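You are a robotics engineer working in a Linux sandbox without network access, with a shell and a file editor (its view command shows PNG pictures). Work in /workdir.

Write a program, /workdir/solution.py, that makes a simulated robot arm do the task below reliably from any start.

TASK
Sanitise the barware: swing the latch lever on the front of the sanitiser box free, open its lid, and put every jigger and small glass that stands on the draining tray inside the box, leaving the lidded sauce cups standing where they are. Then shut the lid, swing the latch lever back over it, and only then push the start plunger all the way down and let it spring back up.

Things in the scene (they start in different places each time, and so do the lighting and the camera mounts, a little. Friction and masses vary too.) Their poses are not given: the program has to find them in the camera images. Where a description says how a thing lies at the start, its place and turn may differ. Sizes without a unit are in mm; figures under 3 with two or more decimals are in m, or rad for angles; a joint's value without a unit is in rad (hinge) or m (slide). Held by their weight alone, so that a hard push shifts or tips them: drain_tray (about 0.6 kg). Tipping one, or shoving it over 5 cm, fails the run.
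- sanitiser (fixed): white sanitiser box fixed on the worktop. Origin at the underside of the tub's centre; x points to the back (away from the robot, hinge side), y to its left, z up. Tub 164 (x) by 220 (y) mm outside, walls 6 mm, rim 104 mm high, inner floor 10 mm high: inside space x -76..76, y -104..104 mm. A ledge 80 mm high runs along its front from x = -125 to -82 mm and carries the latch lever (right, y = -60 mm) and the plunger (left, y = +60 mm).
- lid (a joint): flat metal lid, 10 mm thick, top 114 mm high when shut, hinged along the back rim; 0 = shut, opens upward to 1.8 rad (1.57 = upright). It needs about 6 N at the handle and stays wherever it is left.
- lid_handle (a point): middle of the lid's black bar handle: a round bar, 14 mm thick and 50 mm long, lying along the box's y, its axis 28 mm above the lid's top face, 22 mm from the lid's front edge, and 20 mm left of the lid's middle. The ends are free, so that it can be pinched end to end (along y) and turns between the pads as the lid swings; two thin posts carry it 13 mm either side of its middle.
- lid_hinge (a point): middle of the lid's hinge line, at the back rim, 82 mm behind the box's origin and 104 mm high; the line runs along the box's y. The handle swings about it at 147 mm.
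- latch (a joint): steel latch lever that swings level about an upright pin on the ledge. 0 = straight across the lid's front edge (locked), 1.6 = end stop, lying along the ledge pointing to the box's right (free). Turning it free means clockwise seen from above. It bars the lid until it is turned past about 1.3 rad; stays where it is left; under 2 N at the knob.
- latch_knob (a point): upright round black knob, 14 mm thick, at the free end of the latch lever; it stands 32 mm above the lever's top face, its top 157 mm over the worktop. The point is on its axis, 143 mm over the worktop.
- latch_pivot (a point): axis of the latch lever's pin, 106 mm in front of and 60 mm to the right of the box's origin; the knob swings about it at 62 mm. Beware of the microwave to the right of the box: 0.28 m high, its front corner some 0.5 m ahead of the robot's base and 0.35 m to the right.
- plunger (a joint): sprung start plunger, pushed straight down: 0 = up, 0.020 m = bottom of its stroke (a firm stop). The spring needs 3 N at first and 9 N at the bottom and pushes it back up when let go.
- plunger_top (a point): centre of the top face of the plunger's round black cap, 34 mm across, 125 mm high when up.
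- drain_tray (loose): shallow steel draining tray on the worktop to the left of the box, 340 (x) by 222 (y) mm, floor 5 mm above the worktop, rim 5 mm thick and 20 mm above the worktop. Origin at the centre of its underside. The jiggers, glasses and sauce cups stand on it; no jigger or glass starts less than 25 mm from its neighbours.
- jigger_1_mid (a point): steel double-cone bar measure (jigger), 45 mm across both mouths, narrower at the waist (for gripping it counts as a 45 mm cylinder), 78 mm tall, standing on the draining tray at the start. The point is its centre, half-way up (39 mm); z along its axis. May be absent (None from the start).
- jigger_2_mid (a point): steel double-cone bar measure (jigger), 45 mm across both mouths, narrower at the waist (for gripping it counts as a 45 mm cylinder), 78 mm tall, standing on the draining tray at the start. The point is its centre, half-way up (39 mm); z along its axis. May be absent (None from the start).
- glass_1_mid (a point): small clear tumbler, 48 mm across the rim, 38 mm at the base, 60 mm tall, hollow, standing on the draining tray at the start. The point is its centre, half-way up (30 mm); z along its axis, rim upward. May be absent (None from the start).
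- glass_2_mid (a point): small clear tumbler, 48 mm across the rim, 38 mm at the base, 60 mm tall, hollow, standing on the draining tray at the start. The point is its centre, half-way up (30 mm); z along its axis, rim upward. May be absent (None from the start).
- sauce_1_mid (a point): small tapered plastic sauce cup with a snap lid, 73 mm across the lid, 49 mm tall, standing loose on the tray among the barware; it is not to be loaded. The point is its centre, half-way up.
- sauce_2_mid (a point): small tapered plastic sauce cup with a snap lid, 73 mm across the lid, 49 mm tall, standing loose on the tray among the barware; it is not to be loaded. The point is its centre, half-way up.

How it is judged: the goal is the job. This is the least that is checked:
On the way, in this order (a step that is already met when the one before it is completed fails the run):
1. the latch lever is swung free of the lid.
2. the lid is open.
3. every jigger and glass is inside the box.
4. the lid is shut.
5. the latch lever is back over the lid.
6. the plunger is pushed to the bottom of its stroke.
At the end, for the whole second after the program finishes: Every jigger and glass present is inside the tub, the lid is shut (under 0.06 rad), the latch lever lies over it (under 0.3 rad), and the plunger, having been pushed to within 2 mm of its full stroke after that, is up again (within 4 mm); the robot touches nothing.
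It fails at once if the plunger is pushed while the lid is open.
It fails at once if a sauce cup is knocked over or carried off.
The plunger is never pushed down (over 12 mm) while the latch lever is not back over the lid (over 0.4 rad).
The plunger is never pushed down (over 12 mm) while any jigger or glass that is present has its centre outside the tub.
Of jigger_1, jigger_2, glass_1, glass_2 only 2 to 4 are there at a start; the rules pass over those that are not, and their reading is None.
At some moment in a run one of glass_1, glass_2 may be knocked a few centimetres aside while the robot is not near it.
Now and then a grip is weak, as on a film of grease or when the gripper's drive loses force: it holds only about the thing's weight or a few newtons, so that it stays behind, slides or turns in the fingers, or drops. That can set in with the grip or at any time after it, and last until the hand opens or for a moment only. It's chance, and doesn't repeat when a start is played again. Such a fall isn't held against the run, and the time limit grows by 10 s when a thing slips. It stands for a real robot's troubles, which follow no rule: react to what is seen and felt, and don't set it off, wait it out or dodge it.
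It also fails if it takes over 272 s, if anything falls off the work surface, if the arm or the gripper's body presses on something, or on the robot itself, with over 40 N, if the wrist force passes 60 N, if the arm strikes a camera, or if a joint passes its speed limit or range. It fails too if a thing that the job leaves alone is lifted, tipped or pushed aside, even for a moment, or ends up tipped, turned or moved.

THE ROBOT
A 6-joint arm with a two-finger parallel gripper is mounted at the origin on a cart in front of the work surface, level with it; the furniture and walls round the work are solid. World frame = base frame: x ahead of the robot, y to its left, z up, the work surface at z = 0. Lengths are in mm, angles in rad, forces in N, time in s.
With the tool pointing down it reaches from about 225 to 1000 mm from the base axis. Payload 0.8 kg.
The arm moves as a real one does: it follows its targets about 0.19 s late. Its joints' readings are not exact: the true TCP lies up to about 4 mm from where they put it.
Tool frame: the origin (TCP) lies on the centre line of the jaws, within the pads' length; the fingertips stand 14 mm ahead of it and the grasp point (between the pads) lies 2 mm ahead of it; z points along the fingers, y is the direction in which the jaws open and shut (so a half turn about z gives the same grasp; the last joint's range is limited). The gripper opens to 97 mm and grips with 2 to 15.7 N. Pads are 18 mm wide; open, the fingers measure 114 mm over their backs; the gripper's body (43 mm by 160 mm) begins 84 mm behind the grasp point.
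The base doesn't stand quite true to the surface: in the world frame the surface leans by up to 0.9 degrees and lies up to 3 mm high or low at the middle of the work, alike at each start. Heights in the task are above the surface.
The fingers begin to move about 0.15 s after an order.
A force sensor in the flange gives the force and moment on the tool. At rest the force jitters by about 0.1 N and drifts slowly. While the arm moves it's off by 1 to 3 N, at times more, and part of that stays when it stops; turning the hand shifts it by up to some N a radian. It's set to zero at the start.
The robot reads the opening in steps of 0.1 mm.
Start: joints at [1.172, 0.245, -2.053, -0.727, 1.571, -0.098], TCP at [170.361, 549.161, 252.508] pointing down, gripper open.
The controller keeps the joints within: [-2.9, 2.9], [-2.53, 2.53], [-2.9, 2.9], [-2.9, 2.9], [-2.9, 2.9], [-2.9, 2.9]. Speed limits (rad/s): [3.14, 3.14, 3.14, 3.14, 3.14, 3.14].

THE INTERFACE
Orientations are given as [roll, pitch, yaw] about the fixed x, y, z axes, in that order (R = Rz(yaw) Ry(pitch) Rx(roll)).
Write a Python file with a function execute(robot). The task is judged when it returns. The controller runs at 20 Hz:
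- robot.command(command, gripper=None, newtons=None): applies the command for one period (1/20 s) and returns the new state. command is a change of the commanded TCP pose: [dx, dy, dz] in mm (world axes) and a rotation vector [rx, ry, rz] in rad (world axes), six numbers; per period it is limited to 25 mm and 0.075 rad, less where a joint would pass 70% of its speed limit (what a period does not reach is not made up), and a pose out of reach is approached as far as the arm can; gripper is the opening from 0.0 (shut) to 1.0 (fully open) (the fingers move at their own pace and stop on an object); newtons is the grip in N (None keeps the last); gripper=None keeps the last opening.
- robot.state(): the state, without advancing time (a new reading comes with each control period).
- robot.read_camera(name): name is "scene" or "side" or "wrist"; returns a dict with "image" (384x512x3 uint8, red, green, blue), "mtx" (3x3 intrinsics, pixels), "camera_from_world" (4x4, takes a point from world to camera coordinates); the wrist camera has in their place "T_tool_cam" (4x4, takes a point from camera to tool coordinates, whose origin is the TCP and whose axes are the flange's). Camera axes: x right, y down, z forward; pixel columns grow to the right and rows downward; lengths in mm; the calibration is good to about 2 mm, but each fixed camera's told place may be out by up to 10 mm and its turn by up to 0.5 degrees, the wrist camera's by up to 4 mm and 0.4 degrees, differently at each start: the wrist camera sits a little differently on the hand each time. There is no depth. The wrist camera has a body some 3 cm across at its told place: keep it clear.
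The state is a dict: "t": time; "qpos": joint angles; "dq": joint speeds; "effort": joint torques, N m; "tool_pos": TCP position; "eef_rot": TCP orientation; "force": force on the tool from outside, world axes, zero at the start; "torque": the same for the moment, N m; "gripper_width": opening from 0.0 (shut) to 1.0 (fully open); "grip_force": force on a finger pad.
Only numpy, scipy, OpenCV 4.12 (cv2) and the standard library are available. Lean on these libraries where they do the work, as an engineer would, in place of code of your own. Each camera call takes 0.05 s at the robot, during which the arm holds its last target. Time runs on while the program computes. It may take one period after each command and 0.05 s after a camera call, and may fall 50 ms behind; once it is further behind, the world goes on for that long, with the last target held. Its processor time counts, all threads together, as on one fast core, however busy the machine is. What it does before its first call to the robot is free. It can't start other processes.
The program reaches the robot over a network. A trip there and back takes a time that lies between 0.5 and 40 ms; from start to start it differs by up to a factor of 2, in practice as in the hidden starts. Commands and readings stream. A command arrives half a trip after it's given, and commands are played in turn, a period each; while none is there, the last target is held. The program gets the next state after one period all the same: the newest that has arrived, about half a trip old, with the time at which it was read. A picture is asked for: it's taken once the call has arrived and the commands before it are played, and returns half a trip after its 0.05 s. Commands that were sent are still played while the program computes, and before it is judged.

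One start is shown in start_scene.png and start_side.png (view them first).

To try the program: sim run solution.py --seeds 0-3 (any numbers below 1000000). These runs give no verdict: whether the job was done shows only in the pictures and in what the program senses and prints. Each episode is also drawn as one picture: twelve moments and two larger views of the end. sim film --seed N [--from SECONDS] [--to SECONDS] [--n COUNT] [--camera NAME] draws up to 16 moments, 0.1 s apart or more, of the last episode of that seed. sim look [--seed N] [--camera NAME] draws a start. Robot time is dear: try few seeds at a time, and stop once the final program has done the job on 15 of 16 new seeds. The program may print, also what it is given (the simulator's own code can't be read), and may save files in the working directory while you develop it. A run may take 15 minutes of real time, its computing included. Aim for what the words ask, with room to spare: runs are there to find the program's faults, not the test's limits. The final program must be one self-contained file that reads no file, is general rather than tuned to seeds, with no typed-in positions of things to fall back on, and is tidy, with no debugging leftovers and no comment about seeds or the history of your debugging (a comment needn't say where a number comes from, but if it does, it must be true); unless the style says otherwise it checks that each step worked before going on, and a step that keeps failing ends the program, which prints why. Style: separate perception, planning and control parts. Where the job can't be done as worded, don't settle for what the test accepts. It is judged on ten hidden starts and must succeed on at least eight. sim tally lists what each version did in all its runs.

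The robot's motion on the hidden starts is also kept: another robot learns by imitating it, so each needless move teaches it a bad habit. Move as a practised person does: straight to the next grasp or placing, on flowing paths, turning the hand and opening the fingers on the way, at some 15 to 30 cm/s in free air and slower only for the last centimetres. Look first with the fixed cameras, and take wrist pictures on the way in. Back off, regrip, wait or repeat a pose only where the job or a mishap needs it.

View /workdir/start_scene.png

View /workdir/start_side.png

```bash
cd /workdir; ls -la; sim --help; sim run --help; sim look --help; sim film --help; nproc; python3 -V; python3 -c "import matplotlib, PIL"
```

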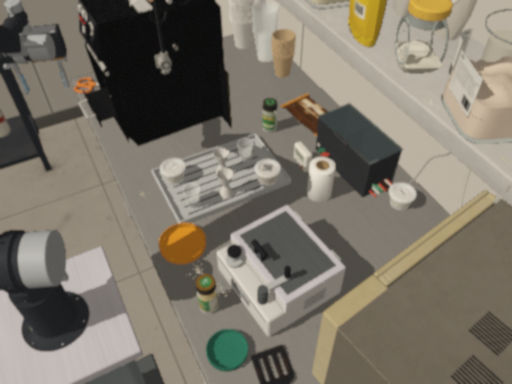

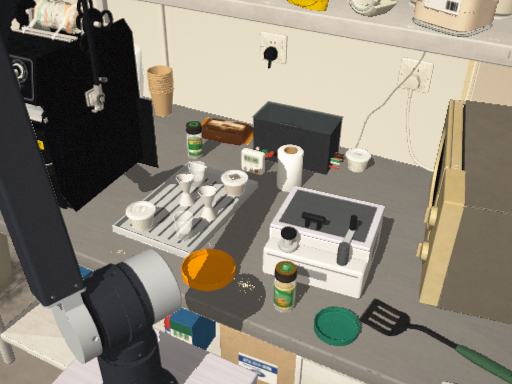

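```text
total 548
drwxr-xr-x  3 agent agent   4096 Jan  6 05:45 .
drwxr-xr-x 23 root  root    4096 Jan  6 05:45 ..
drwxr-xr-x  2 agent agent   4096 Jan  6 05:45 pics
-rw-r--r--  1 agent agent 237469 Jan  1  1970 start_scene.png
-rw-r--r--  1 agent agent 310185 Jan  1  1970 start_side.png
usage: sim [-h] {run,look,film,tally} ...

positional arguments:
  {run,look,film,tally}

options:
  -h, --help            show this help message and exit
usage: sim run [-h] [--seeds SEEDS] [--film] program

positional arguments:
  program

options:
  -h, --help     show this help message and exit
  --seeds SEEDS
  --film
usage: sim look [-h] [--seed SEED] [--camera CAMERA]

options:
  -h, --help       show this help message and exit
  --seed SEED
  --camera CAMERA
usage: sim film [-h] [--seed SEED] [--from START] [--to STOP] [--n N]
                [--camera CAMERA]

options:
  -h, --help       show this help message and exit
  --seed SEED
  --from START
  --to STOP
  --n N
  --camera CAMERA
4
Python 3.13.15
Traceback (most recent call last):
  File "<string>", line 1, in <module>
    import matplotlib, PIL
ModuleNotFoundError: No module named 'matplotlib'
```

```bash
cd /workdir; mkdir -p dev data; cat > dev/probe.py <<'E'
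import numpy as np, pickle, os, glob
def execute(robot):
    d={n:robot.read_camera(n) for n in ("scene","side","wrist")}
    d['state']=robot.state()
    k=len(glob.glob('/workdir/data/p*.pkl'))
    pickle.dump(d,open('/workdir/data/p%d.pkl'%k,'wb'))
    np.set_printoptions(precision=3,suppress=True)
    print(os.getcwd(),k)
    for n in ("scene","side","wrist"): print(n,{a:b for a,b in d[n].items() if a!='image'})
    print(d['state'])
E
time sim run dev/probe.py --seeds 0; ls -la . pics data; sim look --seed 1; sim look --seed 1 --camera wrist; ls pics
```

```text
seed 0: ran (1.56 s)
  peaks (forces smoothed over 0.04 s; joint_speed as a share of its limit): {'wrist_N': 0.01, 'joint_speed': 0.0}
  printed:
    /workdir 0
    scene {'mtx': array([[489.063,   0.   , 258.526],
           [  0.   , 489.063, 191.257],
           [  0.   ,   0.   ,   1.   ]]), 'camera_from_world': array([[   0.887,   -0.461,   -0.032, -449.971],
           [  -0.36 ,   -0.646,   -0.674,  267.751],
           [   0.29 ,    0.609,   -0.738, 1141.301],
           [   0.   ,    0.   ,    0.   ,    1.   ]])}
    side {'mtx': array([[562.508,   0.   , 259.3  ],
           [  0.   , 562.508, 191.714],
           [  0.   ,   0.   ,   1.   ]]), 'camera_from_world': array([[   0.414,   -0.91 ,   -0.031, -203.421],
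           [  -0.515,   -0.206,   -0.832,  357.451],
           [   0.75 ,    0.361,   -0.554,  974.803],
           [   0.   ,    0.   ,    0.   ,    1.   ]])}
    wrist {'mtx': array([[347.306,   0.   , 253.931],
           [  0.   , 347.306, 190.697],
           [  0.   ,   0.   ,   1.   ]]), 'T_tool_cam': array([[   0.   ,   -0.967,   -0.253,   67.17 ],
           [   1.   ,    0.   ,    0.   ,   11.804],
           [  -0.   ,   -0.253,    0.967, -139.136],
           [   0.   ,    0.   ,    0.   ,    1.   ]])}
    {'t': 0.2417, 'qpos': array([ 1.172,  0.246, -2.053, -0.726,  1.571, -0.098]), 'dq': array([ 0.   , -0.001,  0.   , -0.   ,  0.   ,  0.   ]), 'effort': array([ -0.155, -13.773,  10.434,  -1.532,   0.055,   0.07 ]), 'tool_pos': array([170.195, 548.736, 251.765]), 'eef_rot': array([-3.141,  0.002,  1.27 ]), 'force': array([ 0.003, -0.046,  0.04 ]), 'torque': array([0.004, 0.013, 0.015]), 'grip_force': 0.0, 'gripper_width': 0.9999585749792874}
1 run
.:
total 556
drwxr-xr-x  5 agent agent   4096 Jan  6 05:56 .
drwxr-xr-x 23 root  root    4096 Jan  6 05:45 ..
drwxr-xr-x  2 agent agent   4096 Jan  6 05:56 data
drwxr-xr-x  2 agent agent   4096 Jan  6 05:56 dev
drwxr-xr-x  2 agent agent   4096 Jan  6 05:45 pics
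-rw-r--r--  1 agent agent 237469 Jan  1  1970 start_scene.png
-rw-r--r--  1 agent agent 310185 Jan  1  1970 start_side.png

data:
total 1740
drwxr-xr-x 2 agent agent    4096 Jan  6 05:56 .
drwxr-xr-x 5 agent agent    4096 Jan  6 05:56 ..
-rw-r--r-- 1 agent agent 1771239 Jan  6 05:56 p0.pkl

pics:
total 8
drwxr-xr-x 2 agent agent 4096 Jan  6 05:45 .
drwxr-xr-x 5 agent agent 4096 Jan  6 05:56 ..
picture: /workdir/pics/look_1.png
picture: /workdir/pics/look_2.png
look_1.png
look_2.png

real	0m9.887s
user	0m0.028s
sys	0m0.016s
```

```bash
cd /workdir; sim run dev/probe.py --seeds 1-7 | grep -v '^ ' ; cat > dev/mont.py <<'E'
import pickle,cv2,numpy as np
np.set_printoptions(precision=2,suppress=True)
D=[pickle.load(open(f'data/p{i}.pkl','rb')) for i in range(8)]
for n in('scene','side','wrist'):
    im=[d[n]['image'][...,::-1] for d in D]+[np.zeros((384,512,3),np.uint8)]
    cv2.imwrite(f'pics/m_{n}.png',np.vstack([np.hstack(im[i:i+3]) for i in(0,3,6)]))
for d in D:
    print([np.linalg.inv(d[n]['camera_from_world'])[:3,3] for n in('scene','side')],d['wrist']['T_tool_cam'][:3,3],d['wrist']['T_tool_cam'][:3,2],[d[n]['mtx'][0,0] for n in('scene','side','wrist')],d['state']['tool_pos'])
E
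python3 dev/mont.py
```

View /workdir/pics/m_scene.png

View /workdir/pics/m_side.png

View /workdir/pics/m_wrist.png

```text
seed 1: ran (1.52 s)
seed 2: ran (1.57 s)
seed 3: ran (1.52 s)
seed 4: ran (1.52 s)
seed 5: ran (1.54 s)
seed 6: ran (1.53 s)
seed 7: ran (1.52 s)
7 run
[array([ 164.74, -729.53, 1008.65]), array([-462.96, -463.29,  830.92])] [  67.17   11.8  -139.14] [-0.25  0.    0.97] [np.float64(489.06279809449137), np.float64(562.5078914131365), np.float64(347.3060809884361)] [170.2  548.74 251.76]
[array([ 158.81, -726.65, 1013.32]), array([-439.04, -461.49,  850.36])] [  67.18   11.81 -139.13] [-0.25  0.    0.97] [np.float64(489.06279809449137), np.float64(562.5078914131365), np.float64(347.3060809884361)] [170.19 548.72 251.74]
[array([ 182.64, -709.96, 1007.64]), array([-445.21, -458.94,  854.6 ])] [  67.17   11.81 -139.13] [-0.25  0.    0.97] [np.float64(489.06279809449137), np.float64(562.5078914131365), np.float64(347.3060809884361)] [170.17 548.72 251.74]
[array([ 169.67, -714.11, 1017.97]), array([-463.4 , -462.13,  847.8 ])] [  67.17   11.81 -139.13] [-0.25  0.    0.97] [np.float64(489.06279809449137), np.float64(562.5078914131365), np.float64(347.3060809884361)] [170.18 548.73 251.75]
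[array([ 175.77, -704.66, 1032.94]), array([-456.38, -459.05,  855.3 ])] [  67.17   11.8  -139.13] [-0.25  0.    0.97] [np.float64(489.06279809449137), np.float64(562.5078914131365), np.float64(347.3060809884361)] [170.17 548.72 251.71]
[array([ 183.47, -698.52, 1033.69]), array([-461.69, -464.85,  858.27])] [  67.17   11.81 -139.13] [-0.25  0.    0.97] [np.float64(489.06279809449137), np.float64(562.5078914131365), np.float64(347.3060809884361)] [170.18 548.74 251.75]
[array([ 149.73, -719.5 , 1003.22]), array([-462.15, -480.04,  827.45])] [  67.17   11.8  -139.13] [-0.25  0.    0.97] [np.float64(489.06279809449137), np.float64(562.5078914131365), np.float64(347.3060809884361)] [170.18 548.72 251.73]
[array([ 173.55, -699.33, 1008.52]), array([-436.49, -469.41,  842.58])] [  67.18   11.81 -139.13] [-0.25  0.    0.97] [np.float64(489.06279809449137), np.float64(562.5078914131365), np.float64(347.3060809884361)] [170.18 548.76 251.79]
```

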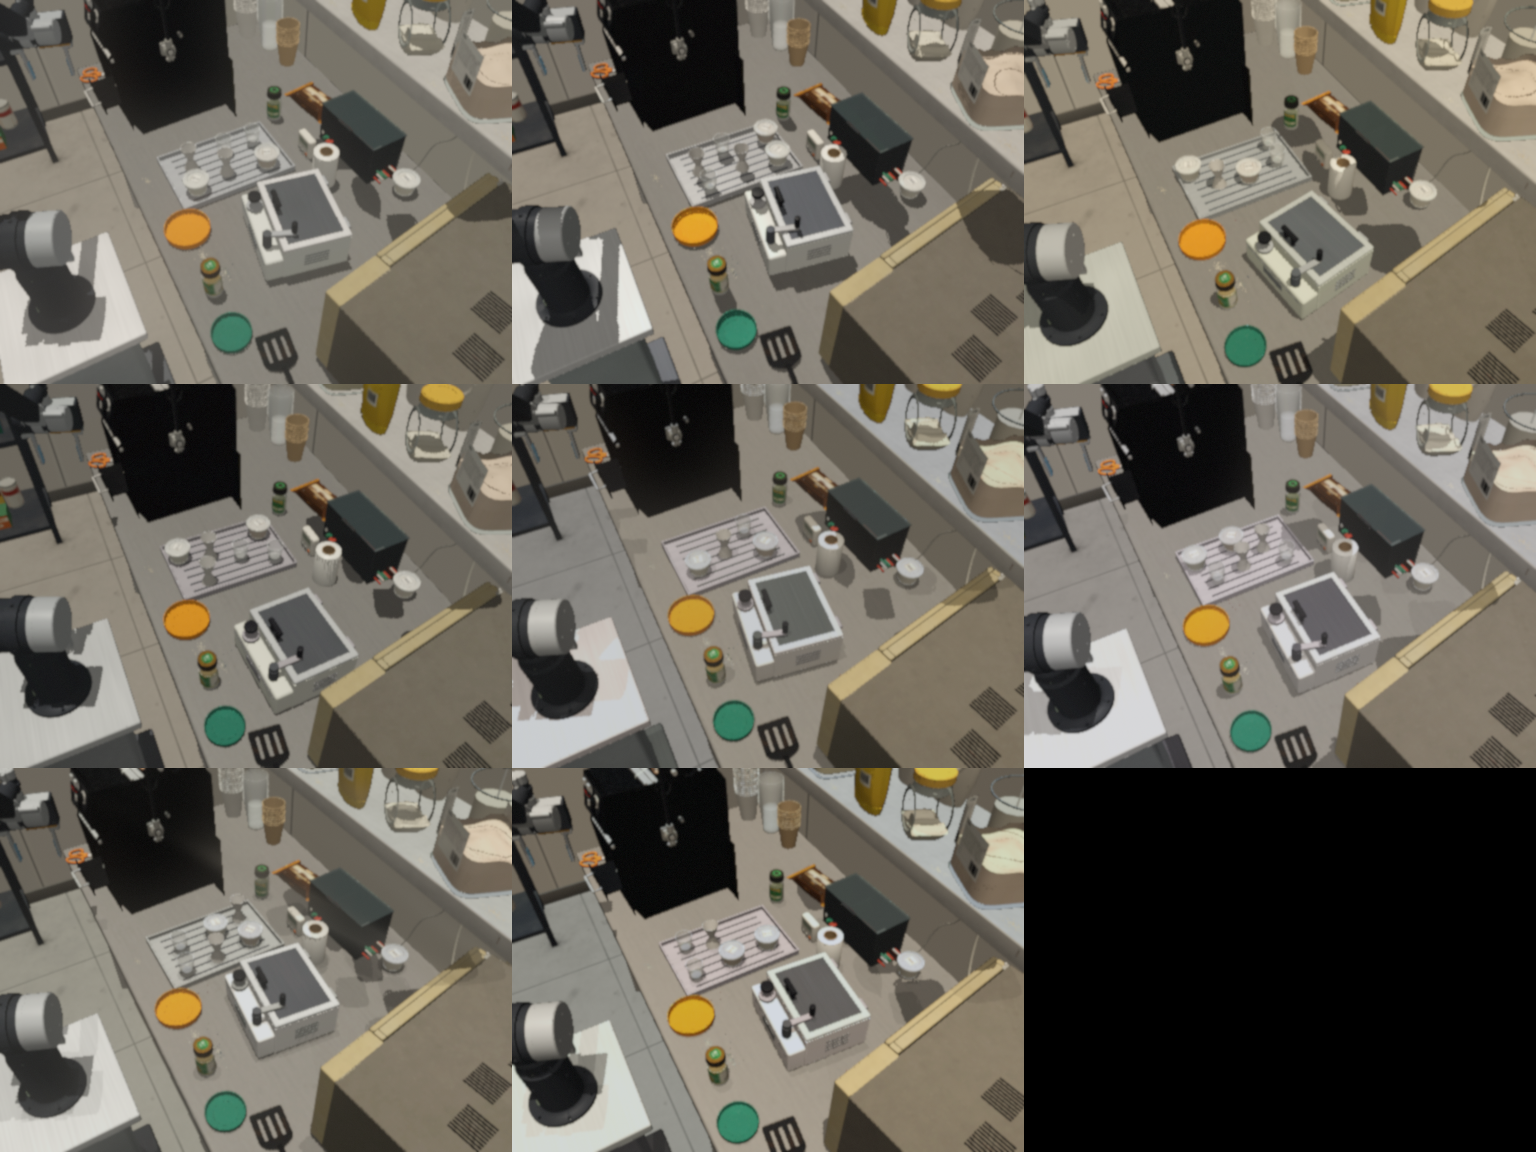

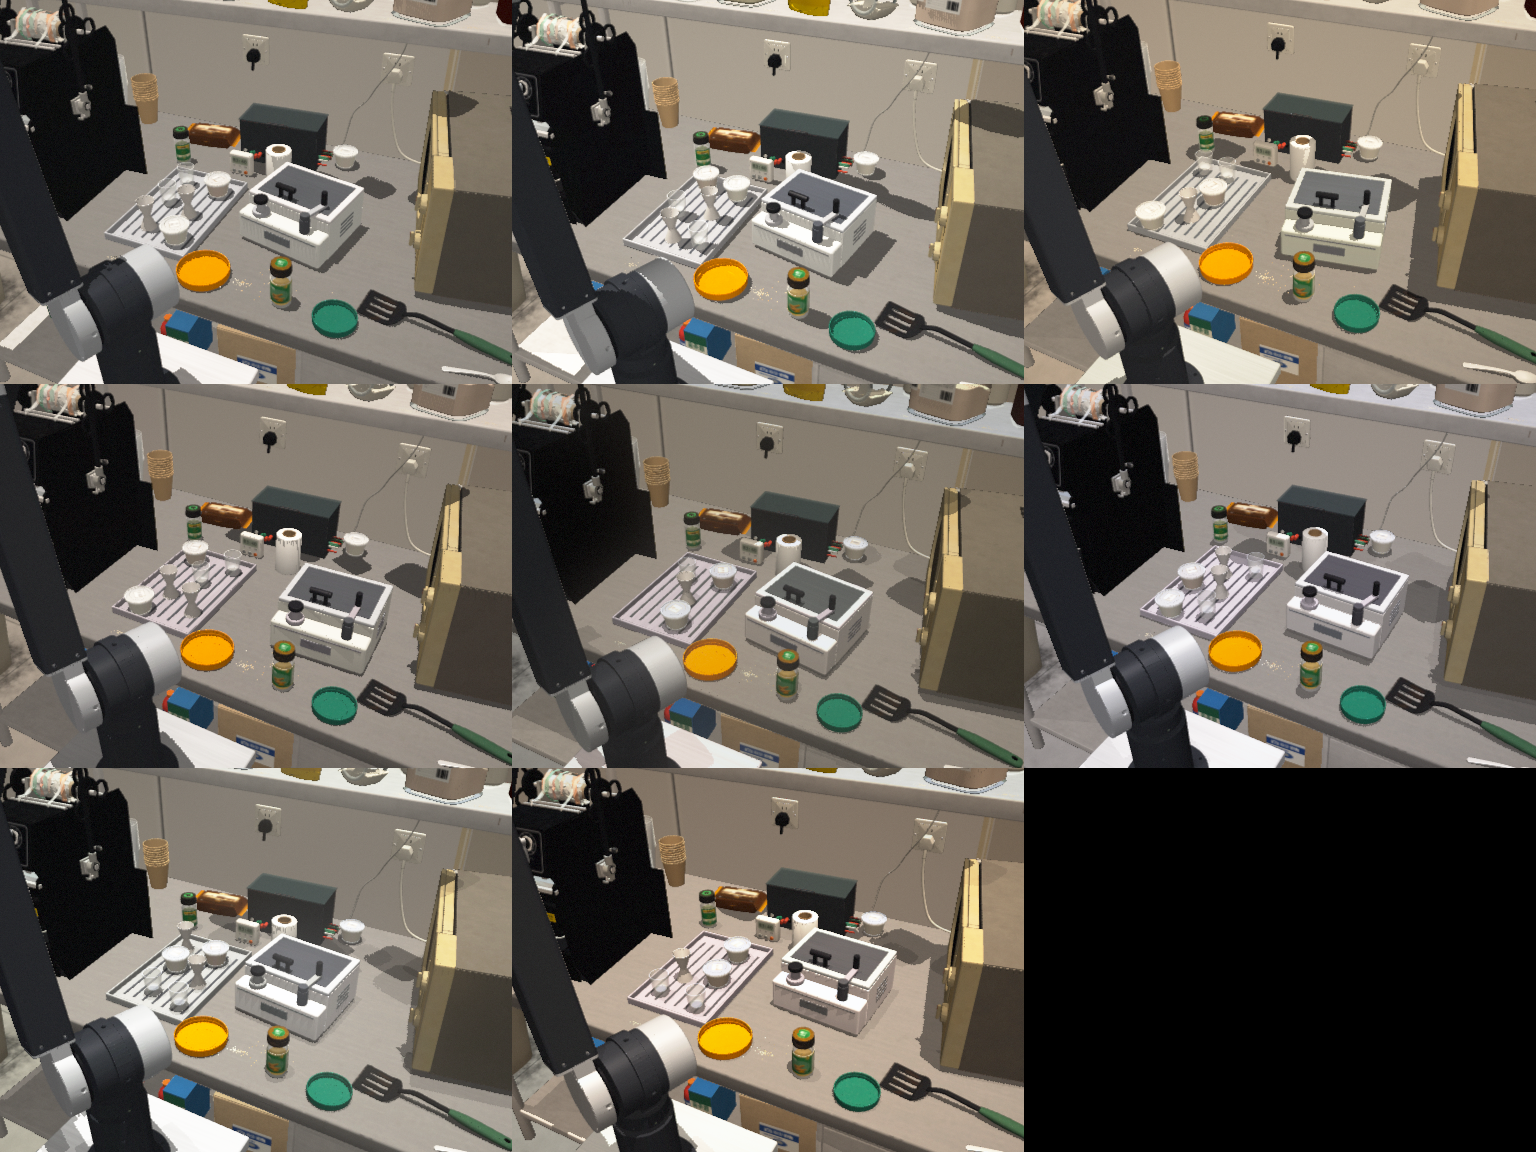

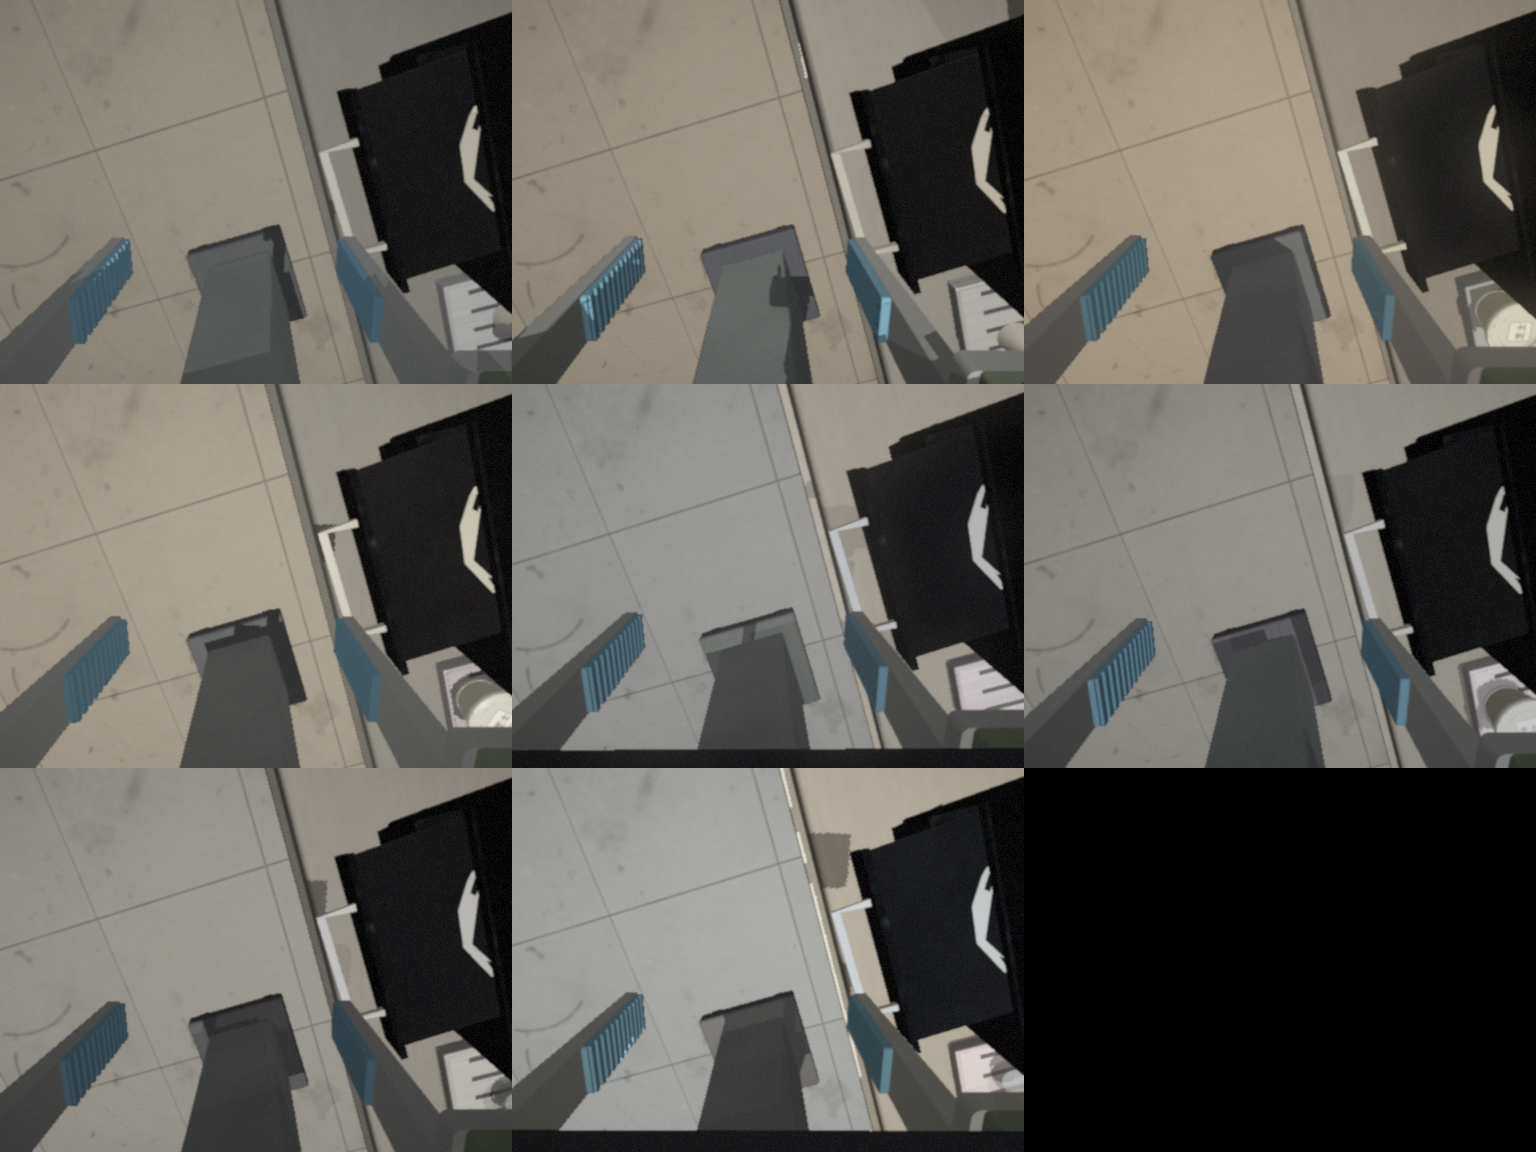

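```bash
cd /workdir; cat > dev/rect.py <<'E'
import pickle,cv2,numpy as np
D=[pickle.load(open(f'data/p{i}.pkl','rb')) for i in range(8)]
def rect(c,z):
    X,Y=np.meshgrid(np.arange(1000,200,-1.),np.arange(600,-500,-1.),indexing='ij')
    P=np.stack([X,Y,0*X+z,0*X+1],-1)@(c['mtx']@c['camera_from_world'][:3]).T
    im=cv2.remap(c['image'][...,::-1],(P[...,0]/P[...,2]).astype('f4'),(P[...,1]/P[...,2]).astype('f4'),cv2.INTER_CUBIC)
    for x in range(200,1001,100): cv2.line(im,(0,1000-x),(1100,1000-x),(0,255,255),1);cv2.putText(im,str(x),(0,1000-x),0,.4,(0,0,255))
    for y in range(-500,601,100): cv2.line(im,(600-y,0),(600-y,800),(0,255,255),1);cv2.putText(im,str(y),(600-y,12),0,.4,(0,0,255))
    return im
cv2.imwrite('pics/a.png',rect(D[3]['scene'],0))
o=[]
for i in (0,3):
    o.append(np.hstack([cv2.resize(D[i]['side']['image'][140:300,100:400,::-1],None,fx=3,fy=3,interpolation=cv2.INTER_CUBIC),cv2.resize(D[i]['scene']['image'][100:340,140:380,::-1],None,fx=2,fy=2,interpolation=cv2.INTER_CUBIC)]))
cv2.imwrite('pics/b.png',np.vstack(o))
E
python3 dev/rect.py
```

View /workdir/pics/a.png

View /workdir/pics/b.png

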